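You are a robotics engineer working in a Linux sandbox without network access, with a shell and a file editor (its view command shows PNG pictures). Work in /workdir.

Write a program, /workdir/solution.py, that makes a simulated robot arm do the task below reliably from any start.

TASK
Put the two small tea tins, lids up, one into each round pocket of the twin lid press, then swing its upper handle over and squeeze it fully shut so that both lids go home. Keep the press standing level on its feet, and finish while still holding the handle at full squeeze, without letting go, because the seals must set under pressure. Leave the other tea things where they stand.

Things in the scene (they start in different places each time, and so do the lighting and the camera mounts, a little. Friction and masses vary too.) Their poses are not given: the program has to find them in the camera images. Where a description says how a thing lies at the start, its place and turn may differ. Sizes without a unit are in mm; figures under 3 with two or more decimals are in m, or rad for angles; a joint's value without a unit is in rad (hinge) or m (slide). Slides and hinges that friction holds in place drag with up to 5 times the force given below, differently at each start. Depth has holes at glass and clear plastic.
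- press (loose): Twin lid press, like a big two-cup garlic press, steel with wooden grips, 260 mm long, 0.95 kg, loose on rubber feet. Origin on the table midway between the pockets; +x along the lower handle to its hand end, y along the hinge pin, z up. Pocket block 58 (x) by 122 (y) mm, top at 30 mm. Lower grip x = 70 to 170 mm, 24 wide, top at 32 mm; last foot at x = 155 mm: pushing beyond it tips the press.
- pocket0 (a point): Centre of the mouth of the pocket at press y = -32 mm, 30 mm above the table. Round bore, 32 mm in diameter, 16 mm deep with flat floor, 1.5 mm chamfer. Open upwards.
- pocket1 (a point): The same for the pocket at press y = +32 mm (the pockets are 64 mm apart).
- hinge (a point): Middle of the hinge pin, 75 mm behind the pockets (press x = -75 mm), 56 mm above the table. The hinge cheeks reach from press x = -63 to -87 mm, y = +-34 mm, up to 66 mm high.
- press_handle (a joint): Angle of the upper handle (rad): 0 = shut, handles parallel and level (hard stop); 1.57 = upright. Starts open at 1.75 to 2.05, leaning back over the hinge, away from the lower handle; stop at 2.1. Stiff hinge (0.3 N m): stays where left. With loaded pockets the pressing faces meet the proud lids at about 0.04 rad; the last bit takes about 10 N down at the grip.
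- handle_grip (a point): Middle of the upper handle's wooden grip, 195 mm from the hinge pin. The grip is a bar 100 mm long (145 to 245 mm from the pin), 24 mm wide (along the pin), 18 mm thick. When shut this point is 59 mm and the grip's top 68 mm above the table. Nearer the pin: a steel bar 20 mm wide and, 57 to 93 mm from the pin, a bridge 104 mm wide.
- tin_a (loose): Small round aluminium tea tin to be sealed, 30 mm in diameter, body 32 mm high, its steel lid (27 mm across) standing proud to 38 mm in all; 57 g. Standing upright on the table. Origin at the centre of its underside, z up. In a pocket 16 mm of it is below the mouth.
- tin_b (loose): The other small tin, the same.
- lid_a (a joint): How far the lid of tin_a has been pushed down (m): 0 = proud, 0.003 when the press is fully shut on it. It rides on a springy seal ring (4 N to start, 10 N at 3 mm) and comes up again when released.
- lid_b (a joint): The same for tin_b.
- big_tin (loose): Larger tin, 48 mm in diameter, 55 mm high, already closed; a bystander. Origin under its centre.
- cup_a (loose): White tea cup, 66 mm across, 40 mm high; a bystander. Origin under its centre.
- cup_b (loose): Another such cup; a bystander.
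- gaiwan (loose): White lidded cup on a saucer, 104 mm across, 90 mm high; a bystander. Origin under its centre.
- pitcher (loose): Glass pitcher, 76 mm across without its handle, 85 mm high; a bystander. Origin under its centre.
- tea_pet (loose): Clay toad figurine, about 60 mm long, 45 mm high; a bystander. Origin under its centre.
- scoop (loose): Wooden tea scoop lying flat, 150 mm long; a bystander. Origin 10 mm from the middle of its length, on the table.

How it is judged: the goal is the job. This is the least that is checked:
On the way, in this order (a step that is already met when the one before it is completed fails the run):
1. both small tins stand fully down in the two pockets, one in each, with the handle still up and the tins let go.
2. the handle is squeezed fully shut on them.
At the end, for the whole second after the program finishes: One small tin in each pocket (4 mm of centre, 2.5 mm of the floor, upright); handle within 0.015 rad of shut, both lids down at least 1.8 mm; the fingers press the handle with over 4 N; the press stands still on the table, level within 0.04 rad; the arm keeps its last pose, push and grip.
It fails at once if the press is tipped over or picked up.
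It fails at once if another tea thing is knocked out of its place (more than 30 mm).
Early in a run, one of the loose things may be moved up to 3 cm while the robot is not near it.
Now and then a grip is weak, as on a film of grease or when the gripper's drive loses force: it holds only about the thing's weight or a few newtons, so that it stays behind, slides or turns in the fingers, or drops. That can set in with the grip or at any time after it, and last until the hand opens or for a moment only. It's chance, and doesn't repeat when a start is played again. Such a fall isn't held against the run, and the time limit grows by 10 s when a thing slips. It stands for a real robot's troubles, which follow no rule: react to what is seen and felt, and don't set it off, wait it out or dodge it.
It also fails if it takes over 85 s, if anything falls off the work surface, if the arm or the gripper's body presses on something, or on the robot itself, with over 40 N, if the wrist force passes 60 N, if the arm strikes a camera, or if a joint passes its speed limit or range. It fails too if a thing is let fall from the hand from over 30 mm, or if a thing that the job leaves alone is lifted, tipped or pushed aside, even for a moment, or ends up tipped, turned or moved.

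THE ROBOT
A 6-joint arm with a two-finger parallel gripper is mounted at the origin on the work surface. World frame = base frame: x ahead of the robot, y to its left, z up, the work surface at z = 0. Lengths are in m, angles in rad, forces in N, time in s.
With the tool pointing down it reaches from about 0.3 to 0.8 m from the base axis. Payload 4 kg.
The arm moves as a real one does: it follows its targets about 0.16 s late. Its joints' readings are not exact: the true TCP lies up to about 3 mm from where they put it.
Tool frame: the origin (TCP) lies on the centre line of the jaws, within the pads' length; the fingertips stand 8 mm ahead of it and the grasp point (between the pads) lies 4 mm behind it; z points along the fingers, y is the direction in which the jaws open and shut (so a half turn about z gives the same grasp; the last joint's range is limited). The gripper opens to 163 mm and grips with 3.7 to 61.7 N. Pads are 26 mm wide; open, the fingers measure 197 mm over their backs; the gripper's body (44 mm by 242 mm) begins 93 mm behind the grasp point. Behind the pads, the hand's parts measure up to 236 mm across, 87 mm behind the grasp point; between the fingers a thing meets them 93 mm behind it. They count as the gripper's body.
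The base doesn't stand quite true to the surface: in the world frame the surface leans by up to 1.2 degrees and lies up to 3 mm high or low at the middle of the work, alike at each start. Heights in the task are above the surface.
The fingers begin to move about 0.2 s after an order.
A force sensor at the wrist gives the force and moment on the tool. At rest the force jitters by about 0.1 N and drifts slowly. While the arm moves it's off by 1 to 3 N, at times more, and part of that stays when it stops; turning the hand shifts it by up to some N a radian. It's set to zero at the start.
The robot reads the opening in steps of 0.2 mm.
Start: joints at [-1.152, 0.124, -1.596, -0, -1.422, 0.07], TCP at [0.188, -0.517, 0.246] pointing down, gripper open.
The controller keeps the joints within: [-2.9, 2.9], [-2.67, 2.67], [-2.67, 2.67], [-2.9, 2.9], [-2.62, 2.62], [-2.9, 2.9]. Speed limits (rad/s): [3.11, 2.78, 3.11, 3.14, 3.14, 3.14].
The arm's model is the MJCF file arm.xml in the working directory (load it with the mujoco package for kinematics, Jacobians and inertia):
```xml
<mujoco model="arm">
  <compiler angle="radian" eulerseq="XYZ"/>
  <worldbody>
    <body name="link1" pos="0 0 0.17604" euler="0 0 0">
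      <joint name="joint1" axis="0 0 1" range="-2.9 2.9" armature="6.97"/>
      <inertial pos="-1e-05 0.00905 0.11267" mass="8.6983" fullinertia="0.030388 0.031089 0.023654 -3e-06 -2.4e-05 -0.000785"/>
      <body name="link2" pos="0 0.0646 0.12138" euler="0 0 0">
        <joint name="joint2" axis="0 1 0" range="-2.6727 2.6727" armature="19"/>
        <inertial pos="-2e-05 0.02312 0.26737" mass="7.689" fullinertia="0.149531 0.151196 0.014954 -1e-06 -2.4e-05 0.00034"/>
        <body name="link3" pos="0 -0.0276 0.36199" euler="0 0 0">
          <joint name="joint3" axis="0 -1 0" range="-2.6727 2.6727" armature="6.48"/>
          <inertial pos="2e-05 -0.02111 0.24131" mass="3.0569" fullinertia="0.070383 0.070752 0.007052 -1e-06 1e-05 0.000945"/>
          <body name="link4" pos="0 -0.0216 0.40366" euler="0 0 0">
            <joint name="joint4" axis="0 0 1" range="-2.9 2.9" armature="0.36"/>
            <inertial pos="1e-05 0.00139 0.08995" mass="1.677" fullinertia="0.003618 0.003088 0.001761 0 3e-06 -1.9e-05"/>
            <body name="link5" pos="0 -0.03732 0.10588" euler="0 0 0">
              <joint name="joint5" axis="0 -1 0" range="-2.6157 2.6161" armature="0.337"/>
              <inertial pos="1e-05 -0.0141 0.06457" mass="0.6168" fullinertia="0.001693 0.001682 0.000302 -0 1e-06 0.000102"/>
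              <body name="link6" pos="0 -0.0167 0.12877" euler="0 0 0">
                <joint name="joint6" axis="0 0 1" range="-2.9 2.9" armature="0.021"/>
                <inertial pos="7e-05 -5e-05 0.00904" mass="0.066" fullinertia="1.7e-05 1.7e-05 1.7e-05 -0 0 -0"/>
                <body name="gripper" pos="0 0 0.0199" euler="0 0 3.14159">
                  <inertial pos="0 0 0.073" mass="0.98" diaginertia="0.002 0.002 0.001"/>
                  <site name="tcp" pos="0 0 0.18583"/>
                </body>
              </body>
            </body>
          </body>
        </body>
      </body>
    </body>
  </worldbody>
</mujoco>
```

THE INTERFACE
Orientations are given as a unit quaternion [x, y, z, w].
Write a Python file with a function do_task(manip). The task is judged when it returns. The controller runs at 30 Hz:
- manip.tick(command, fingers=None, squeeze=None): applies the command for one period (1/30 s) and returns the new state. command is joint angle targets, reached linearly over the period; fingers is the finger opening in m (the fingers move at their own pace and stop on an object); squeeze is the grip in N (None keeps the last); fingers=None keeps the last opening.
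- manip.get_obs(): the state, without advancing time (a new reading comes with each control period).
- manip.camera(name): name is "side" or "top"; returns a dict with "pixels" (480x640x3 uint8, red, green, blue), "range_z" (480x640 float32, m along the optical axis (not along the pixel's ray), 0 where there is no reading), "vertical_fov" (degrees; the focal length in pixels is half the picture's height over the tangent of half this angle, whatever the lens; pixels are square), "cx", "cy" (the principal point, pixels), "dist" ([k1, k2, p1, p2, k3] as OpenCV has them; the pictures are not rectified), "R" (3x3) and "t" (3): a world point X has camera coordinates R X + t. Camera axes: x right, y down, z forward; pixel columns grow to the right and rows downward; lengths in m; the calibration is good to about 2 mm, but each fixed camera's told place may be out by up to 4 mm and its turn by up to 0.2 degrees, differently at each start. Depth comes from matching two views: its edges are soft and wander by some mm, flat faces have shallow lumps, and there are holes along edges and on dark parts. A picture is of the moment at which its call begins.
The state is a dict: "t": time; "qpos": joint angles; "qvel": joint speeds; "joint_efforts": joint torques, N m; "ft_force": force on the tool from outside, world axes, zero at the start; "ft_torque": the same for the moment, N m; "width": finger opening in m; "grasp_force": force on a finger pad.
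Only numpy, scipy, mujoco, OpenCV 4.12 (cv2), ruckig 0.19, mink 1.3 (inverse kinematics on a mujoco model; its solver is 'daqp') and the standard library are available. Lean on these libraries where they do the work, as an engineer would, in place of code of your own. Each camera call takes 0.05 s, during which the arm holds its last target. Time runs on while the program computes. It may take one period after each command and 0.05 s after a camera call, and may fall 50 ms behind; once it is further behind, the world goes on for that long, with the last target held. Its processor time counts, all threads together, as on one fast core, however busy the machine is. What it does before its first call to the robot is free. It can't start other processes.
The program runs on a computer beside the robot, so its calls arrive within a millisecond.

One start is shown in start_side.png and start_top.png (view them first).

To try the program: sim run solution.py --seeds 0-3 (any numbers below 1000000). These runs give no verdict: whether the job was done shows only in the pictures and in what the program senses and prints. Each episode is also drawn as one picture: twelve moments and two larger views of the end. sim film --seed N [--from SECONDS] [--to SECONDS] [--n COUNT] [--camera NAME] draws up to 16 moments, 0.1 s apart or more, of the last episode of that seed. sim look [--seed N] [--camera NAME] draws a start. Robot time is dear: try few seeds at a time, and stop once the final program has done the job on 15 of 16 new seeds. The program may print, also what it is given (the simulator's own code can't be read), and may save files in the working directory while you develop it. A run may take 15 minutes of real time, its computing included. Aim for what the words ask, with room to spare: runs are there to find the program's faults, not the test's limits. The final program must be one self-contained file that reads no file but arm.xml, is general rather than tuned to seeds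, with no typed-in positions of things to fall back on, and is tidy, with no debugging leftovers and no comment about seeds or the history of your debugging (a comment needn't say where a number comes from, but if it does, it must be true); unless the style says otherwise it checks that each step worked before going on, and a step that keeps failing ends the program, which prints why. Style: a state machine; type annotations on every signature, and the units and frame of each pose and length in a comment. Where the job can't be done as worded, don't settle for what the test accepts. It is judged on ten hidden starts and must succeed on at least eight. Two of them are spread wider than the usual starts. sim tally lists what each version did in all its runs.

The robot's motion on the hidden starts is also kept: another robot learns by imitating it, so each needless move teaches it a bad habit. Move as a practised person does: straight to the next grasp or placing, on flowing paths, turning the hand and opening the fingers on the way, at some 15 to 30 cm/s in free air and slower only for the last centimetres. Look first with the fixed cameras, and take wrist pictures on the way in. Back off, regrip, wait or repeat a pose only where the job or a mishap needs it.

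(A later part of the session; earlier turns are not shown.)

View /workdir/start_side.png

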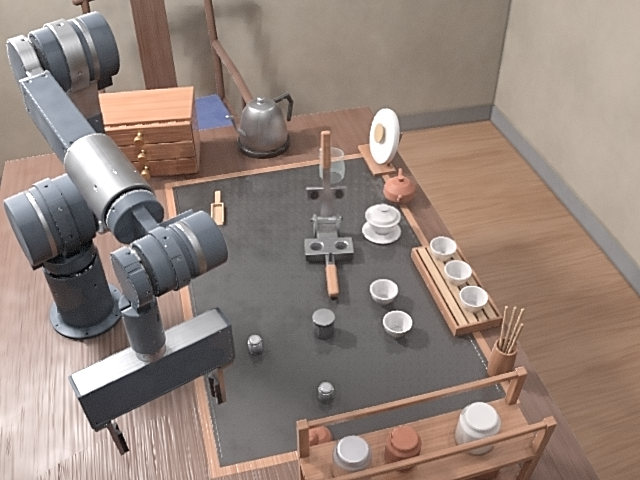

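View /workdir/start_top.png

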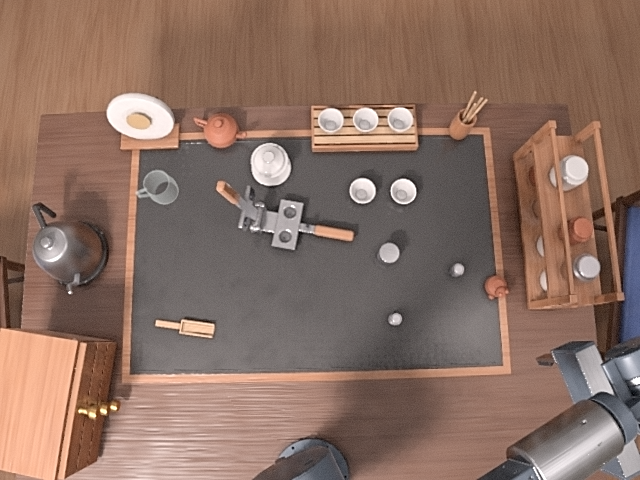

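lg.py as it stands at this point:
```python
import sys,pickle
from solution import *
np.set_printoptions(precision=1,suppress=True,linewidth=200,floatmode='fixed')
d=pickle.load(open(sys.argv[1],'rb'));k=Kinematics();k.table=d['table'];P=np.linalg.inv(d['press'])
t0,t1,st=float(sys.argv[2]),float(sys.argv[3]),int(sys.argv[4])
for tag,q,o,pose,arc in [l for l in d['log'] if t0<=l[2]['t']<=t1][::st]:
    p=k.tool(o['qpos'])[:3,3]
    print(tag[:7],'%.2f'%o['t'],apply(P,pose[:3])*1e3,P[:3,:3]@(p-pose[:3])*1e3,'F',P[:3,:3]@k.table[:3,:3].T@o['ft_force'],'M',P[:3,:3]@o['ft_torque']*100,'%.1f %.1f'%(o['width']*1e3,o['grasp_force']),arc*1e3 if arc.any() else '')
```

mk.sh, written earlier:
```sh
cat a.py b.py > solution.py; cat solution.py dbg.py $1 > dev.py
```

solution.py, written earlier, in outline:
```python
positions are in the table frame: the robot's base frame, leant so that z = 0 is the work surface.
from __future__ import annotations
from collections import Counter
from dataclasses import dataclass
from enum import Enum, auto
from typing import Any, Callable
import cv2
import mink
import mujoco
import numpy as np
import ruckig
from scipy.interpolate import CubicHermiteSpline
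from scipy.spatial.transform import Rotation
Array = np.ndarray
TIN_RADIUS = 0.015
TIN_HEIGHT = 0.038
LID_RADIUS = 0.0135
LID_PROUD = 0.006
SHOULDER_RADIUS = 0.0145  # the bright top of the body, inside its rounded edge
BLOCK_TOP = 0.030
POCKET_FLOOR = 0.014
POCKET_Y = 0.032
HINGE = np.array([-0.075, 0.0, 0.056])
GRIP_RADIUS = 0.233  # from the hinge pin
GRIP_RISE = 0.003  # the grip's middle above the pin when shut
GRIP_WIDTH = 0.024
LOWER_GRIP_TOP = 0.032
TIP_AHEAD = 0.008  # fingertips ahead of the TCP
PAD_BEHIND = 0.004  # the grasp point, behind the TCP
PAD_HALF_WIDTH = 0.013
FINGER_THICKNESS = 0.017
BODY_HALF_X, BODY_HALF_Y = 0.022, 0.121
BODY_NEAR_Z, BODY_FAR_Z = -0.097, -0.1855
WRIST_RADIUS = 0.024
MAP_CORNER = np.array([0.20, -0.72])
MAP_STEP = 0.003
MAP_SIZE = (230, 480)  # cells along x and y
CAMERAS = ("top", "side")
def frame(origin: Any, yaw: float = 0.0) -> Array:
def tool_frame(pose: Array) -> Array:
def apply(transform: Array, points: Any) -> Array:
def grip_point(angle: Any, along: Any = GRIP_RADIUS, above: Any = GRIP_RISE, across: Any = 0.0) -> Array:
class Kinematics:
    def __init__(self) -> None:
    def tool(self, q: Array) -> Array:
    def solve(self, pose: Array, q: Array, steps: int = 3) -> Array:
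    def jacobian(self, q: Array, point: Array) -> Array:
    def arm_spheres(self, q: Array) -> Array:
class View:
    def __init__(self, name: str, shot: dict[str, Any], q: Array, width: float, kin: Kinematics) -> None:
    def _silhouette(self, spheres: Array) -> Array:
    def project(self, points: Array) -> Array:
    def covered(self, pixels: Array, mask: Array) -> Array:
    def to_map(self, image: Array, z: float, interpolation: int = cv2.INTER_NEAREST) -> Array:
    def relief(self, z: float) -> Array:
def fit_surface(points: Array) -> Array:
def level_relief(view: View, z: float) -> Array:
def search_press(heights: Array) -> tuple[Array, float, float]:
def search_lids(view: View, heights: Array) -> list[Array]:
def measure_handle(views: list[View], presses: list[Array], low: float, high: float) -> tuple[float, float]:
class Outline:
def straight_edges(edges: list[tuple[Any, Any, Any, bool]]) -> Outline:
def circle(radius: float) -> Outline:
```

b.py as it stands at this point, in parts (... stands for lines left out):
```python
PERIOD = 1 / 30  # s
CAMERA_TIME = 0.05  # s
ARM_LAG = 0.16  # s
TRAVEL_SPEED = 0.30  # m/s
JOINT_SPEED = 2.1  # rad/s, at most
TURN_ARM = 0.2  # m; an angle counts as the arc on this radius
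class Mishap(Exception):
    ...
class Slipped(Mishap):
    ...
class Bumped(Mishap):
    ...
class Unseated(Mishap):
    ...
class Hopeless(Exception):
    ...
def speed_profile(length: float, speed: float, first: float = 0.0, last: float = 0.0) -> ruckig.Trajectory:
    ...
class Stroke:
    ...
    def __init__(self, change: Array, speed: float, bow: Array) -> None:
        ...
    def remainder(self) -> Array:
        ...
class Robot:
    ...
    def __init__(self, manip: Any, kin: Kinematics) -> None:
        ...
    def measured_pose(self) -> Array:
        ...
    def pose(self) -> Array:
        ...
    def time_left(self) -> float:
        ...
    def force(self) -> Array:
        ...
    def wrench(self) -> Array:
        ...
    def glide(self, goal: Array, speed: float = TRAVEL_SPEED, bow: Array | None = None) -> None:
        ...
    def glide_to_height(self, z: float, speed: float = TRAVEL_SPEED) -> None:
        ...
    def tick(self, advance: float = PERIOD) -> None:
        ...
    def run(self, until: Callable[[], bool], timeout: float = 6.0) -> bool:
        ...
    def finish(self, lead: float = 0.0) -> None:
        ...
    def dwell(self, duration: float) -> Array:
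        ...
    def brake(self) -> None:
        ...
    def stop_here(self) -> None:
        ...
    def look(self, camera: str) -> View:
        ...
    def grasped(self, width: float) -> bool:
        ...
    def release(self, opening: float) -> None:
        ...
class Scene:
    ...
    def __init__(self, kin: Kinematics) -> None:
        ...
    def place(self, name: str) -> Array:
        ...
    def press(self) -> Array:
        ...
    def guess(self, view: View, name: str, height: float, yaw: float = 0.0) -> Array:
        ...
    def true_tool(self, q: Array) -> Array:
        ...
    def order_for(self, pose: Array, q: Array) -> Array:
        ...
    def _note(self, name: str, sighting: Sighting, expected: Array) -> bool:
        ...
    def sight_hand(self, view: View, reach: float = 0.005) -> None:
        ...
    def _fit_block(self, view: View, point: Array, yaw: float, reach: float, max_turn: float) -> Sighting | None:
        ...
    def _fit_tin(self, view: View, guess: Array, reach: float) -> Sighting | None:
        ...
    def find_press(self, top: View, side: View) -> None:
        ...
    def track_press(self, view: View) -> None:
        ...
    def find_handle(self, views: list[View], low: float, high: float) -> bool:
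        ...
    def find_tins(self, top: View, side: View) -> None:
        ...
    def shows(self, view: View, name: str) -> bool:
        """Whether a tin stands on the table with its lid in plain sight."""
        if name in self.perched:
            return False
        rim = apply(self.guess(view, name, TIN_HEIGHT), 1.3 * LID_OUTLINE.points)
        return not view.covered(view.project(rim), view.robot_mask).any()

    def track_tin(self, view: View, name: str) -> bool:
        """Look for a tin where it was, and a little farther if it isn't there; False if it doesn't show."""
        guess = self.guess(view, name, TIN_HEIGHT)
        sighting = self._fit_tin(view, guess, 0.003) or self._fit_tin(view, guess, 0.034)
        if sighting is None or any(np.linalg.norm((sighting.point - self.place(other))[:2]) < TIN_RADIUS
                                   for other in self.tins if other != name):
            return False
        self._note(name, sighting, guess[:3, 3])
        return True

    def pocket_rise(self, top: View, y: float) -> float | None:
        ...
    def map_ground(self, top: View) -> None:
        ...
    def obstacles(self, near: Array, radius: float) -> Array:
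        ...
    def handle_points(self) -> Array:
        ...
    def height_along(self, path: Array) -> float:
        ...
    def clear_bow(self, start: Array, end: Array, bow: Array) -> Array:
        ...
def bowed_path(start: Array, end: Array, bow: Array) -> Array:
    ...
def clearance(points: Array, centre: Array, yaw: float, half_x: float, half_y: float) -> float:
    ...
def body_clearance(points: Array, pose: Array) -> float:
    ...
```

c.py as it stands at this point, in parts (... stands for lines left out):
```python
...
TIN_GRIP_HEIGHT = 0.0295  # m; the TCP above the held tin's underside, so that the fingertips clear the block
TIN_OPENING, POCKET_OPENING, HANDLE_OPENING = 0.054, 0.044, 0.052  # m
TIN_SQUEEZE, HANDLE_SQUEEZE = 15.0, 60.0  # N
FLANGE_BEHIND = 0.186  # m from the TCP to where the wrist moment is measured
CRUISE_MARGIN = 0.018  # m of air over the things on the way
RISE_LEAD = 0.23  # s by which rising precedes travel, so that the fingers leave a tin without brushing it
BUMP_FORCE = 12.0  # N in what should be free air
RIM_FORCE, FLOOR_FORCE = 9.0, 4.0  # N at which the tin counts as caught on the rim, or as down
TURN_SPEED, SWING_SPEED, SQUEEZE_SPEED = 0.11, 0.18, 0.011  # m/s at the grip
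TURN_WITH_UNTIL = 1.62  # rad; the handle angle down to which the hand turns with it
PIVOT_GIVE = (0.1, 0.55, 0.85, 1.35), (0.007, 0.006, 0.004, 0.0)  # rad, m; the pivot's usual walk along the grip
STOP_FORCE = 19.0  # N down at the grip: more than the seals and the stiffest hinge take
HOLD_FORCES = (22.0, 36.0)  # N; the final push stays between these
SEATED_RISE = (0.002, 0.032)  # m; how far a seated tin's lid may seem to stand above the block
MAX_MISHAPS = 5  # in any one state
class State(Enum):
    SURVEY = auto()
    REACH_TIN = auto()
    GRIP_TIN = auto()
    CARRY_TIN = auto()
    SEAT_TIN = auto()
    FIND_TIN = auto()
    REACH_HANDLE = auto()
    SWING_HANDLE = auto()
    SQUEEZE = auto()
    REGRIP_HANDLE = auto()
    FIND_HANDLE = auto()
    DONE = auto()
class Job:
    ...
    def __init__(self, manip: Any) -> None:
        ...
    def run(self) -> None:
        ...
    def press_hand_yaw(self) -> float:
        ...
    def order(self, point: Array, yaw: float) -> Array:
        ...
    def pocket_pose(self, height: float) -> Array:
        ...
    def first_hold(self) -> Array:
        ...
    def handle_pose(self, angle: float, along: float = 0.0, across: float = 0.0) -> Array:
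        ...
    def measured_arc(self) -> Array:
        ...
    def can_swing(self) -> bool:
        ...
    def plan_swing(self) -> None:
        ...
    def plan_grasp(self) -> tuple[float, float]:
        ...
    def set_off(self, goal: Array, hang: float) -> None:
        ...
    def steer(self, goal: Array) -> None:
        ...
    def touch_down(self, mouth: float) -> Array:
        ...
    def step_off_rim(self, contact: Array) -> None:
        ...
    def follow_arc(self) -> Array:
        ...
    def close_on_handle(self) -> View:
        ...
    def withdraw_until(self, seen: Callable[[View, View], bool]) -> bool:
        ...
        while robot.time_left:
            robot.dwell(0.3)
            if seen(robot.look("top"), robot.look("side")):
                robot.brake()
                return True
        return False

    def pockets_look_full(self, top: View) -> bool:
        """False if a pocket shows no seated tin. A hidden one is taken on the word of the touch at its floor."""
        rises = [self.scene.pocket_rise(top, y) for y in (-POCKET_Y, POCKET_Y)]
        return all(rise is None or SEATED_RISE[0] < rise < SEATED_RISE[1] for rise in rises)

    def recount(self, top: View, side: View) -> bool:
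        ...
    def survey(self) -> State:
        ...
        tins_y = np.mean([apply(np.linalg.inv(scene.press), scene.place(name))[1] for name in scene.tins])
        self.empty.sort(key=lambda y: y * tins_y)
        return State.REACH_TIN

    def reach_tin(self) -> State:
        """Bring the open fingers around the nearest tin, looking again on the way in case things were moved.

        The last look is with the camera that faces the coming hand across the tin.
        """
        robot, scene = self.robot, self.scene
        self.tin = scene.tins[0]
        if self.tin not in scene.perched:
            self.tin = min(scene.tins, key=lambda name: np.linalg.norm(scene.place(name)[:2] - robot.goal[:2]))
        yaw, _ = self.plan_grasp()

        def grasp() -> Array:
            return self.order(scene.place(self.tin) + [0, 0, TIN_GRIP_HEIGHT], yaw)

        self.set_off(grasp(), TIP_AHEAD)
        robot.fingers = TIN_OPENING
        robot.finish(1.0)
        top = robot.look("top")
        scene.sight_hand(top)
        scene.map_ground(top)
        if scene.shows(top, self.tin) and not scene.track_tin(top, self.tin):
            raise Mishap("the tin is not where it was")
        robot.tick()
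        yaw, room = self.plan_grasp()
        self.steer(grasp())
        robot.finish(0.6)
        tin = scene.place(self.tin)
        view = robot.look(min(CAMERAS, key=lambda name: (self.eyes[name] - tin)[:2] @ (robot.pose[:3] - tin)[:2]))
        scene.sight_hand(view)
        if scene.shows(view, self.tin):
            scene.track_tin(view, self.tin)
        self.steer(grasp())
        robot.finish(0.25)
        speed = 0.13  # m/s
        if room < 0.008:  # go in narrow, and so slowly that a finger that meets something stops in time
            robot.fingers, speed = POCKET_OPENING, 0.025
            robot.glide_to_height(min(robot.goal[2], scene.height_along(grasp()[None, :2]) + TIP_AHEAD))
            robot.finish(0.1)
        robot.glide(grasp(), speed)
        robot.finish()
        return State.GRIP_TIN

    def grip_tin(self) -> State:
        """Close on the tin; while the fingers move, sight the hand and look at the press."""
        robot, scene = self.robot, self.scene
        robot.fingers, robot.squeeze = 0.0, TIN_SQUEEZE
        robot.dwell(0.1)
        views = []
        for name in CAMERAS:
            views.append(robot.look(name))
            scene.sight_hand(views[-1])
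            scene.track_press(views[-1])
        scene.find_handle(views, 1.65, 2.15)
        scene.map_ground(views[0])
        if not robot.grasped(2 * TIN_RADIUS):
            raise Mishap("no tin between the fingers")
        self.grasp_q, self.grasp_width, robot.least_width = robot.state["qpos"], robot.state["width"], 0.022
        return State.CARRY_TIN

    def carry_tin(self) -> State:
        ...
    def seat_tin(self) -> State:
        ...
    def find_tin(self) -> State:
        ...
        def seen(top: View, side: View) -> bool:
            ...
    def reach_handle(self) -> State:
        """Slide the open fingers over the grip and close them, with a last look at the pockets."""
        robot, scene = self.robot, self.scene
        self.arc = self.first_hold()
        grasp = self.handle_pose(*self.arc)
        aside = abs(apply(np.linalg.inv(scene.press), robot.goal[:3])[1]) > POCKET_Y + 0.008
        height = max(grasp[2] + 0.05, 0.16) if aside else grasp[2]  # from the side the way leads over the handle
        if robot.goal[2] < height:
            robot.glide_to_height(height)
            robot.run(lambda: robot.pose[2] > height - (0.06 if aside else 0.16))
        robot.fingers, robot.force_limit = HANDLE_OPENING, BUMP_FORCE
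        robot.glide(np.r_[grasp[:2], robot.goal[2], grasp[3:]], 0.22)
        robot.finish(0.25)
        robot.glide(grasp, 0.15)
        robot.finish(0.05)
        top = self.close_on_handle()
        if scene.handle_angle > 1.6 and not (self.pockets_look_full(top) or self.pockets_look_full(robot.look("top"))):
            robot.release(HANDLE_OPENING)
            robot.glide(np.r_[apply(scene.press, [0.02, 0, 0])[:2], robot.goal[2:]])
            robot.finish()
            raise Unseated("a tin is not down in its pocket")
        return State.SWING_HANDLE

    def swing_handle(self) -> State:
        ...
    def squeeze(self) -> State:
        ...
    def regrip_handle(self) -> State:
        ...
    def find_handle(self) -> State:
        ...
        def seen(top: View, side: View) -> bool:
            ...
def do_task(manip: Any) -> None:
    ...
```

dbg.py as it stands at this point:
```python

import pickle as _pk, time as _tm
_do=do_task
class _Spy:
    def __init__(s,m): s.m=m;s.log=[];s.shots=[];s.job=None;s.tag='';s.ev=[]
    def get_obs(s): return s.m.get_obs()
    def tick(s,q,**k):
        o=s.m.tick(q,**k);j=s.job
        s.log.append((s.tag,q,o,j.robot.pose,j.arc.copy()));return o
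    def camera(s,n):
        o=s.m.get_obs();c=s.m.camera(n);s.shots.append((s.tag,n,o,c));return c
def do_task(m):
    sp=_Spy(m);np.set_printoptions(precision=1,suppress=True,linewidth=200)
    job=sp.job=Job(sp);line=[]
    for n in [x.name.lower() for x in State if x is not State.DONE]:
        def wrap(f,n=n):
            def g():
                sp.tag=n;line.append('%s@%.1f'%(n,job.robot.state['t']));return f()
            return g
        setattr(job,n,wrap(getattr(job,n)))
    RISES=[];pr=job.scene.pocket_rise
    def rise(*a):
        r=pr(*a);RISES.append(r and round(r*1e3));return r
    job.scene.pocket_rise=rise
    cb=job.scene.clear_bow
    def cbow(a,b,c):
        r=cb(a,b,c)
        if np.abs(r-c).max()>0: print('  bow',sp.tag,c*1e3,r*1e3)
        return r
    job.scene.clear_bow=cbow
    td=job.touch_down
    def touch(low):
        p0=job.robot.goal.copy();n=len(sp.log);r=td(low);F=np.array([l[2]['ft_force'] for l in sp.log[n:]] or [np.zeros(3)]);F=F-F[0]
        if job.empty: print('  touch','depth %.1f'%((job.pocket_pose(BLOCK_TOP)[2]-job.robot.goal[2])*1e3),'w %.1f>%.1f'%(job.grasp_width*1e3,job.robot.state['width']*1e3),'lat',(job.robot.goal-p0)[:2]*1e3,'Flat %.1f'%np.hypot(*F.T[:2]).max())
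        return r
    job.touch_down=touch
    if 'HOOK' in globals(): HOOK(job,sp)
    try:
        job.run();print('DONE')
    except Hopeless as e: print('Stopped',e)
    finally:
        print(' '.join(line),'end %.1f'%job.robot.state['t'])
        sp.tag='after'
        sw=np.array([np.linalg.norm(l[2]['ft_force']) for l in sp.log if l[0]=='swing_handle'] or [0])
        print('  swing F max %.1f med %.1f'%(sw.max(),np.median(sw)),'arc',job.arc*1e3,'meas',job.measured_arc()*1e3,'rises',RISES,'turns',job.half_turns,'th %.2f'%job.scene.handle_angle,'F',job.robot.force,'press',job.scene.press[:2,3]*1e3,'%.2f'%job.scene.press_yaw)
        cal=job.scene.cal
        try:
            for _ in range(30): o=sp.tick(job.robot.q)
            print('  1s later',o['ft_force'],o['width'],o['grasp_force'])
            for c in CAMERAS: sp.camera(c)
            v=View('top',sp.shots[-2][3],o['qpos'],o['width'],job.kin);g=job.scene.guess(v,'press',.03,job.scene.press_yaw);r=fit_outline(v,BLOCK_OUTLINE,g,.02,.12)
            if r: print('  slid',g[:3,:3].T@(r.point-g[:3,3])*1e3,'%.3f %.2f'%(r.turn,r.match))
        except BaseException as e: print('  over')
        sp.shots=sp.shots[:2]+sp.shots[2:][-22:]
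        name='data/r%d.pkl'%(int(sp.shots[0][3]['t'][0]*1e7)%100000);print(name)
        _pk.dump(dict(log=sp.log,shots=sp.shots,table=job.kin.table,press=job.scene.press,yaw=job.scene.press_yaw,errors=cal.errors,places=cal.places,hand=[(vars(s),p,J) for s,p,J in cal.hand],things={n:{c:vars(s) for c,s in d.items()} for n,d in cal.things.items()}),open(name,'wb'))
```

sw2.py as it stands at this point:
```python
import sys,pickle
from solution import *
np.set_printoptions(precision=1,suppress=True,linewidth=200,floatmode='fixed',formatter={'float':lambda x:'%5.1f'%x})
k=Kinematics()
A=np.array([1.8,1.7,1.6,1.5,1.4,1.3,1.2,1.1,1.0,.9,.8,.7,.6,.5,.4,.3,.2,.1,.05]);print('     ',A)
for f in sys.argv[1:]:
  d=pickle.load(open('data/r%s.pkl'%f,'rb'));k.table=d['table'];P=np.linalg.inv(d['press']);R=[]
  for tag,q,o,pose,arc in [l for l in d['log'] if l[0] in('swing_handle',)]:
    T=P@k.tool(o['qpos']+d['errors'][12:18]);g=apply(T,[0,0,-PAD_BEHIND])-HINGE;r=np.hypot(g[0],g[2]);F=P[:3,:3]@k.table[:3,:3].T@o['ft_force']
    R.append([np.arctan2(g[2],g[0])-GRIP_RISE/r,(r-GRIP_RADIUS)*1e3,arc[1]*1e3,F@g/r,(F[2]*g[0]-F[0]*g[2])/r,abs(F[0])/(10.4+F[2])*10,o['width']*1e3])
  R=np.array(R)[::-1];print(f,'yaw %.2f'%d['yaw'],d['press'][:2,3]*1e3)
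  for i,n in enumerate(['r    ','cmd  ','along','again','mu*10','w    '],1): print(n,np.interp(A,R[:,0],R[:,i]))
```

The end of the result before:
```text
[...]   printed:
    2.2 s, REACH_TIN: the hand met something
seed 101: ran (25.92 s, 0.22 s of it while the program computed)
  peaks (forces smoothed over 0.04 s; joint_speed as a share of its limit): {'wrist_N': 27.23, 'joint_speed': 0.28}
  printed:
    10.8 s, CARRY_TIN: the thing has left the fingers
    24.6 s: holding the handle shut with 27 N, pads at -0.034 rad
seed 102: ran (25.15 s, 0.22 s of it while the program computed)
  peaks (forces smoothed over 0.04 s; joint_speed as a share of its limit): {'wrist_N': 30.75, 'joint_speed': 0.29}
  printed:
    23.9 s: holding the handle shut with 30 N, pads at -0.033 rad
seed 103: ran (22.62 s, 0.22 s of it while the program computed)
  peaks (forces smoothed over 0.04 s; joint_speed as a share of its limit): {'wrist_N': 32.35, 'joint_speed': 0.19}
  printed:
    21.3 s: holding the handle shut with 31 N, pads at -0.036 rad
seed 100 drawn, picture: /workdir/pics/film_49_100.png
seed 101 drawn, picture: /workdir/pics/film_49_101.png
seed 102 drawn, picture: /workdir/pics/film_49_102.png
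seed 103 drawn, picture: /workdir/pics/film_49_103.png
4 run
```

```bash
cd /workdir && sim film --seed 100 --from 0.4 --to 2.24 --n 12 --camera top; sim film --seed 100 --from 1.7 --to 2.24 --n 4 --camera side; ls -t pics | head -3
```

View /workdir/pics/film_49_100.png

```text
picture: /workdir/pics/part_6_100.png
picture: /workdir/pics/part_7_100.png
part_7_100.png
part_6_100.png
film_49_103.png
```

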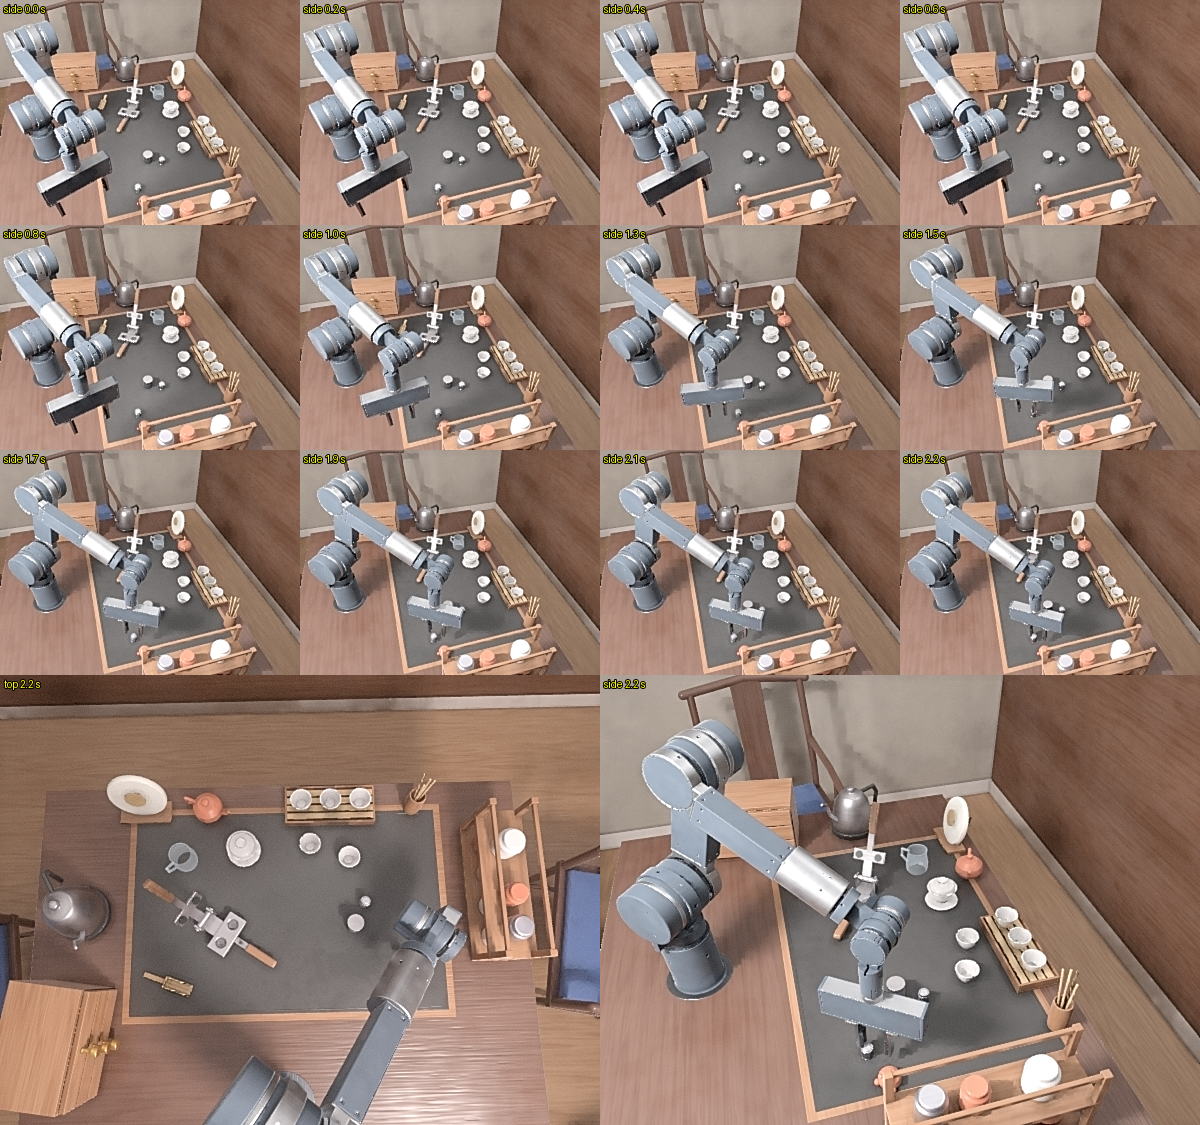

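View /workdir/pics/part_6_100.png

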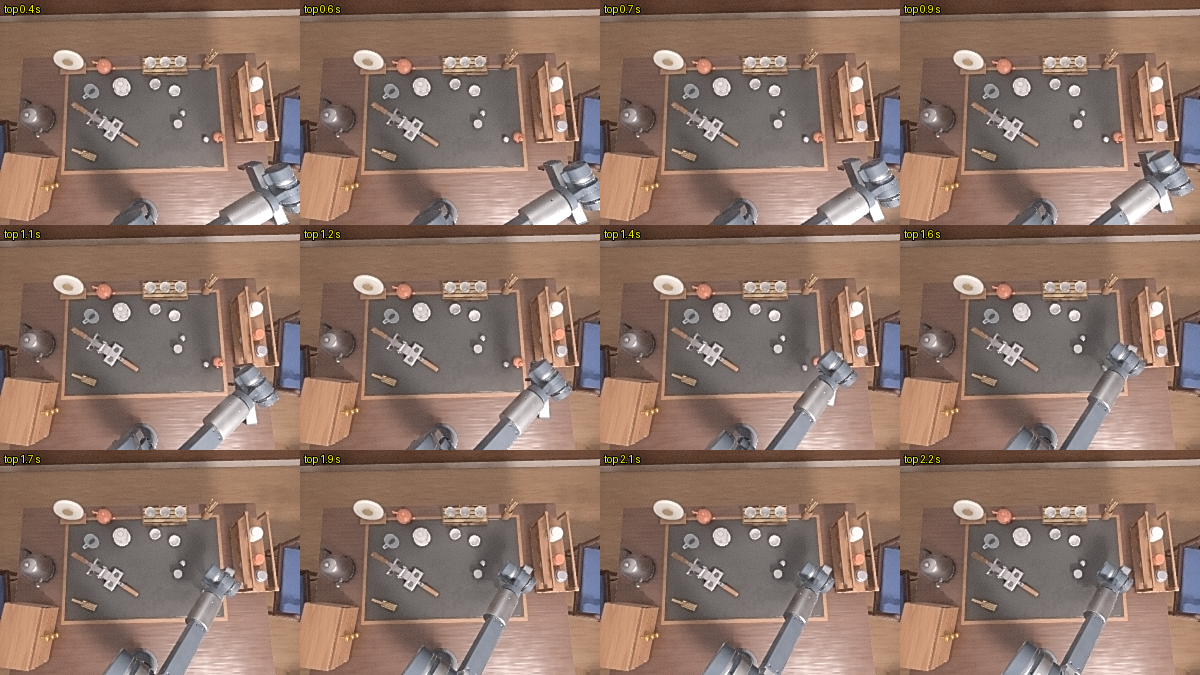

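```bash
cd /workdir && python - <<'E'
s=open('b.py').read()
s=s.replace('''    def track_tin(self''','''    def confirms(self, view: View, name: str) -> bool:
        """Whether enough of a tin's lid shows between the fingers to tell that it has stayed where it was."""
        lid = fit_outline(view, LID_OUTLINE, self.guess(view, name, TIN_HEIGHT), 0.002)
        return lid is not None and lid.match > 0.68 and lid.visible > 0.5

    def track_tin(self''')
open('b.py','w').write(s)
s=open('c.py').read()
a=s.index("        robot.finish(0.25)\n        speed = 0.13");b=s.index("    def grip_tin")
s=s[:a]+'''        robot.finish(0.3)
        if room < TIGHT_ROOM:
            robot.fingers = POCKET_OPENING
        robot.glide_to_height(min(robot.goal[2], scene.height_along(robot.goal[None, :2]) + TIP_AHEAD))
        robot.dwell(0.17)
        if room >= TIGHT_ROOM and self.tin_is_below():
            robot.glide(grasp(), 0.13)
        else:
            self.steer(grasp())
            robot.finish(0.1)
            robot.force_limit = FEELING_FORCE
            robot.glide(grasp(), FEELING_SPEED)
        robot.finish()
        robot.force_limit = BUMP_FORCE
        return State.GRIP_TIN

'''+s[b:]
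s=s.replace("if room >= TIGHT_ROOM and self.tin_is_below():","if self.tin_is_below() and room >= TIGHT_ROOM:")
s=s.replace('''    def pockets_look_full(''','''    def tin_is_below(self) -> bool:
        """Whether a camera shows the tin where the fingers are coming down. If it shows elsewhere, that is noted."""
        if self.tin in self.scene.perched:
            return False
        for name in ("side", "top"):
            view = self.robot.look(name)
            if self.scene.confirms(view, self.tin):
                return True
            if self.scene.track_tin(view, self.tin):
                break
        return False

    def pockets_look_full(''')
s=s.replace("RIM_FORCE, FLOOR","TIGHT_ROOM = 0.008  # m between the fingers and a tin's neighbours, below which they feel their way\nFEELING_SPEED, FEELING_FORCE = 0.02, 7.0  # m/s and N with which a finger that meets something stops in time\nRIM_FORCE, FLOOR")
s=s.replace("        The last look is with the camera that faces the coming hand across the tin.\n","        The second look is with the camera that faces the coming hand across the tin, the third from over the tin.\n")
open('c.py','w').write(s)
s=open('dbg.py').read()
s=s.replace("    td=job.touch_down","""    cf=job.scene.confirms
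    def conf(v,n):
        l=fit_outline(v,LID_OUTLINE,job.scene.guess(v,n,TIN_HEIGHT),.002);print('  confirm',v.name,l and '%.2f %.2f'%(l.match,l.visible),(v.tool[:3,3]-job.scene.place(n))*1e3);return cf(v,n)
    job.scene.confirms=conf
    td=job.touch_down""",1)
open('dbg.py','w').write(s)
E
cat > hb.py <<'E'
def HOOK(job,sp):
    tb=job.tin_is_below;st=dict(n=0)
    def below():
        r=tb();st['n']+=1
        if st['n']==2:
            for s in job.scene.cal.things[job.tin].values(): s.point=s.point+tool_frame(job.robot.goal)[:3,1]*.026
            job.scene.cal.solve();return False
        return r
    job.tin_is_below=below
E
sh mk.sh hb.py; sim run dev.py --seeds 100
```

```text
seed 100: ran (30.44 s, 0.23 s of it while the program computed)
  peaks (forces smoothed over 0.04 s; joint_speed as a share of its limit): {'wrist_N': 32.87, 'joint_speed': 0.56}
  printed:
      confirm side 0.07 1.00 [-11.9  -3.3  81.5]
      touch depth 15.5 w 28.5>28.5 lat [0. 0.] Flat 1.9
      confirm side 0.95 1.00 [-0.6 13.3 94. ]
    12.4 s, REACH_TIN: the hand met something
      confirm side 0.84 1.00 [-12.4  -6.7  86.8]
      touch depth 15.6 w 28.5>28.5 lat [-0.1  0.1] Flat 4.4
    28.0 s: holding the handle shut with 27 N, pads at -0.022 rad
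    DONE
    survey@0.1 reach_tin@0.1 grip_tin@3.6 carry_tin@4.0 seat_tin@7.1 reach_tin@8.7 find_tin@12.4 reach_tin@14.3 grip_tin@16.2 carry_tin@16.6 seat_tin@19.4 reach_handle@20.9 swing_handle@23.1 squeeze@26.6 end 28.0
      swing F max 16.7 med 10.1 arc [-34.9   7.5  -3.4] meas [-21.8   2.9  -2.6] rises [19, -16, 18, -13, 21, 19] turns 0 th 2.07 F [-7.2 -1.3 26.8] press [485.9 157.3] -2.16
      1s later [-3.   0.5 23.8] 0.023595 59.990394115448
      slid [0.7 0.9 0. ] -0.015 0.91
    data/r75057.pkl
seed 100 drawn, picture: /workdir/pics/film_50_100.png
1 run
```

```bash
cd /workdir && python lg.py data/r75057.pkl 11.8 12.8 2 | cut -c1-100; sh mk.sh; sim run dev.py --seeds 20-22 | grep -vE "slid|later|drawn"; cat > sp.py <<'E'
import pickle,sys,os,glob
from solution import *
fs=sorted(glob.glob('data/r*.pkl'),key=os.path.getmtime)[-3:];im=np.full((3*220,1500,3),255,np.uint8)
for i,f in enumerate(fs):
    d=pickle.load(open(f,'rb'));k=Kinematics();k.table=d['table'];t=np.array([l[2]['t'] for l in d['log']]);p=np.array([k.tool(l[2]['qpos'])[:3,3] for l in d['log']])
    v=np.linalg.norm(np.diff(p,axis=0),axis=1)/np.diff(t)
    for y,c in((v*500,(200,0,0)),(p[1:,2]*600,(0,150,0)),(np.array([l[2]['width'] for l in d['log']])[1:]*1000,(0,0,220))): cv2.polylines(im,[np.int32(np.c_[t[1:]*60,220*i+210-y])],False,c)
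    for s in(0,.15,.3): cv2.line(im,(0,int(220*i+210-s*500)),(1500,int(220*i+210-s*500)),(200,200,200))
cv2.imwrite('pics/z.png',im)
E
python sp.py
```

View /workdir/pics/z.png

```text
reach_t 11.82 [320.9 293.3  53.8] [-0.4  1.2  5.5] F [-0.4 -0.4  0.3] M [ 1.7  1.3 -0.4] 54.0 0.0 
reach_t 11.89 [320.9 293.3  52.5] [-0.4  1.0  5.2] F [-0.2  0.1  0.1] M [ 1.1  1.6 -0.8] 54.0 0.0 
reach_t 11.96 [320.9 293.3  51.1] [-0.3  0.6  4.4] F [-0.5 -0.0  0.4] M [1.0 0.7 0.1] 54.0 0.0 
reach_t 12.03 [320.9 293.3  49.8] [-0.3  0.2  3.7] F [-0.4 -0.0 -0.0] M [0.6 1.1 0.4] 54.0 0.0 
reach_t 12.09 [320.9 293.3  48.5] [-0.2  0.1  3.3] F [-0.0 -0.1  0.1] M [ 0.9  1.1 -0.2] 54.0 0.0 
reach_t 12.16 [320.9 293.3  47.1] [-0.1  0.0  3.1] F [-0.1  0.1  0.6] M [1.3 0.9 0.2] 54.0 0.0 
reach_t 12.22 [320.9 293.3  45.8] [-0.2  0.0  3.1] F [-0.0 -0.1  0.3] M [0.9 0.9 0.1] 54.0 0.0 
reach_t 12.29 [320.9 293.3  44.5] [-0.2  0.1  3.2] F [-0.7 -0.4  4.2] M [ 0.0 26.9  0.8] 54.0 2.0 
reach_t 12.36 [320.9 293.3  43.1] [-0.3  0.3  3.6] F [-1.3 -1.2  6.1] M [-18.3  42.7   5.0] 54.0 2.9
find_ti 12.43 [320.6 293.8  46.3] [-0.0  0.1 -0.5] F [-1.5 -1.7  8.2] M [-26.1  51.1   5.6] 54.0 3.8
find_ti 12.49 [320.6 293.8  47.1] [-0.0  0.1 -2.0] F [-1.5 -1.8  9.0] M [-26.8  57.6   6.1] 54.0 4.5
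find_ti 12.56 [320.6 293.8  49.9] [-0.0  0.1 -4.9] F [-1.4 -1.7  9.1] M [-27.1  58.1   5.6] 54.0 4.5
find_ti 12.62 [320.6 293.8  54.5] [ 0.0 -0.1 -9.3] F [-1.4 -0.7  8.7] M [-2.5 48.4  2.7] 54.0 4.4 
find_ti 12.69 [320.6 293.8  59.2] [  0.2  -0.8 -13.1] F [-1.0  1.7  6.5] M [44.3 36.5 -4.6] 54.0 3.5
find_ti 12.76 [320.6 293.8  62.7] [  0.5  -2.1 -14.0] F [ 0.1  0.2 -0.8] M [-1.4  1.9 -0.4] 54.0 0.0
seed 20: ran (24.87 s, 0.22 s of it while the program computed)
  peaks (forces smoothed over 0.04 s; joint_speed as a share of its limit): {'wrist_N': 26.51, 'joint_speed': 0.33}
  printed:
      confirm side 0.64 1.00 [-7.9 -6.9 82.6]
      confirm top None [-2.5 -2.7 76.3]
      touch depth 14.8 w 28.5>28.5 lat [-0.1  0.2] Flat 1.5
      confirm side 0.94 1.00 [ 5.6 15.1 93.2]
      touch depth 14.9 w 28.4>28.4 lat [-0.1  0.1] Flat 1.9
    22.5 s: holding the handle shut with 26 N, pads at -0.042 rad
    DONE
    survey@0.1 reach_tin@0.1 grip_tin@3.3 carry_tin@3.7 seat_tin@6.4 reach_tin@8.0 grip_tin@10.7 carry_tin@11.1 seat_tin@13.8 reach_handle@15.3 swing_handle@17.4 squeeze@20.5 end 22.5
      swing F max 19.5 med 11.7 arc [-57.8  10.3  -3. ] meas [-41.8   6.8   0.7] rises [16, 19] turns 0 th 1.88 F [-4.4  0.6 25.9] press [592.6   8.5] -1.68
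    data/r39133.pkl
seed 21: ran (26.64 s, 0.23 s of it while the program computed)
  peaks (forces smoothed over 0.04 s; joint_speed as a share of its limit): {'wrist_N': 30.47, 'joint_speed': 0.29}
  printed:
      confirm side 0.51 1.00 [-13.8  -0.1  77.5]
      confirm top None [-6.2  0.4 71.1]
      touch depth 17.7 w 28.5>28.5 lat [0.2 0. ] Flat 2.4
      confirm side 0.94 1.00 [-0.  13.7 97.6]
      touch depth 17.1 w 28.5>28.5 lat [0.1 0.1] Flat 1.6
    24.2 s: holding the handle shut with 29 N, pads at -0.030 rad
    DONE
    survey@0.1 reach_tin@0.1 grip_tin@3.6 carry_tin@4.0 seat_tin@7.5 reach_tin@9.3 grip_tin@12.2 carry_tin@12.7 seat_tin@15.6 reach_handle@17.3 swing_handle@19.4 squeeze@22.6 end 24.2
      swing F max 17.2 med 11.2 arc [-41.8   8.1  -3.3] meas [-29.9   4.6  -1.1] rises [17, 18] turns 0 th 1.95 F [-6.3 -1.4 29.1] press [520.1 195.5] -1.68
    data/r89259.pkl
seed 22: ran (23.57 s, 0.27 s of it while the program computed)
  peaks (forces smoothed over 0.04 s; joint_speed as a share of its limit): {'wrist_N': 28.71, 'joint_speed': 0.45}
  printed:
      confirm side 0.96 1.00 [-10.1  -8.8  93.2]
      touch depth 16.2 w 28.5>28.5 lat [ 0.1 -0. ] Flat 2.2
      confirm side 0.89 1.00 [-1.6 14.9 86.2]
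      touch depth 16.4 w 28.5>28.5 lat [ 0.1 -0. ] Flat 1.9
    21.1 s: holding the handle shut with 28 N, pads at -0.030 rad
    DONE
    survey@0.1 reach_tin@0.1 grip_tin@3.0 carry_tin@3.4 seat_tin@5.9 reach_tin@7.5 grip_tin@9.9 carry_tin@10.3 seat_tin@12.7 reach_handle@14.3 swing_handle@16.3 squeeze@19.5 end 21.1
      swing F max 28.8 med 11.6 arc [-43.4   8.8  -4.2] meas [-30.3   8.   -0.5] rises [20, 19] turns 0 th 1.89 F [-4.7 -0.9 28.5] press [496.7  87. ] -1.32
    data/r46029.pkl
3 run
```

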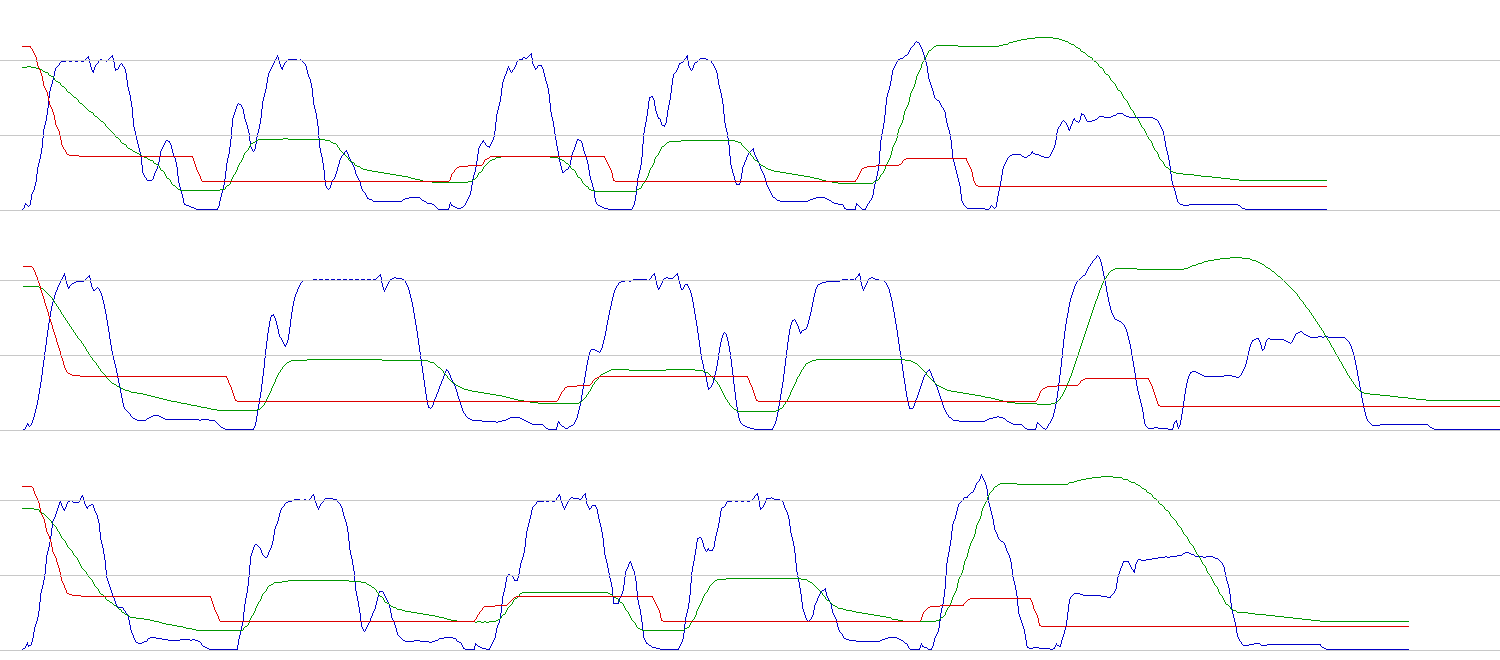

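```bash
cd /workdir && python - <<'E'
import pickle,cv2,numpy as np
from solution import *
rows=[]
for f in ('39133','89259','46029'):
  d=pickle.load(open('data/r%s.pkl'%f,'rb'));k=Kinematics();k.table=d['table'];ims=[];sc=Scene(k);sc.cal.errors=d['errors'];sc.cal.places=d['places'];S=d['shots']
  g=[x for x in S if x[0]=='grip_tin'][0];p=k.tool(g[2]['qpos'])[:2,3];name=min(d['places'],key=lambda m:np.linalg.norm(d['places'][m]-p))
  for tag,n,o,c in S:
    if o['t']<g[2]['t']:
        v=View(n,c,o['qpos'],o['width'],k);G=sc.guess(v,name,TIN_HEIGHT);u,w=v.project(G[None,:3,3])[0].astype(int);R=30
        im=cv2.resize(c['pixels'][w-R:w+R,u-R:u+R],None,fx=5,fy=5,interpolation=cv2.INTER_CUBIC)
        for q in v.project(apply(G,LID_OUTLINE.points)): cv2.circle(im,tuple(((q-[u-R,w-R]+.5)*5).astype(int)),1,(255,0,0),-1)
        l=fit_outline(v,LID_OUTLINE,G,.002);cv2.putText(im,'%s %.1f %s'%(n,o['t'],l and '%.2f'%l.match),(5,15),0,.5,(255,255,0));ims.append(im)
  rows.append(np.hstack((ims+[ims[0]*0]*6)[:6]))
cv2.imwrite('pics/z.png',np.vstack(rows)[...,::-1])
E
```

View /workdir/pics/z.png

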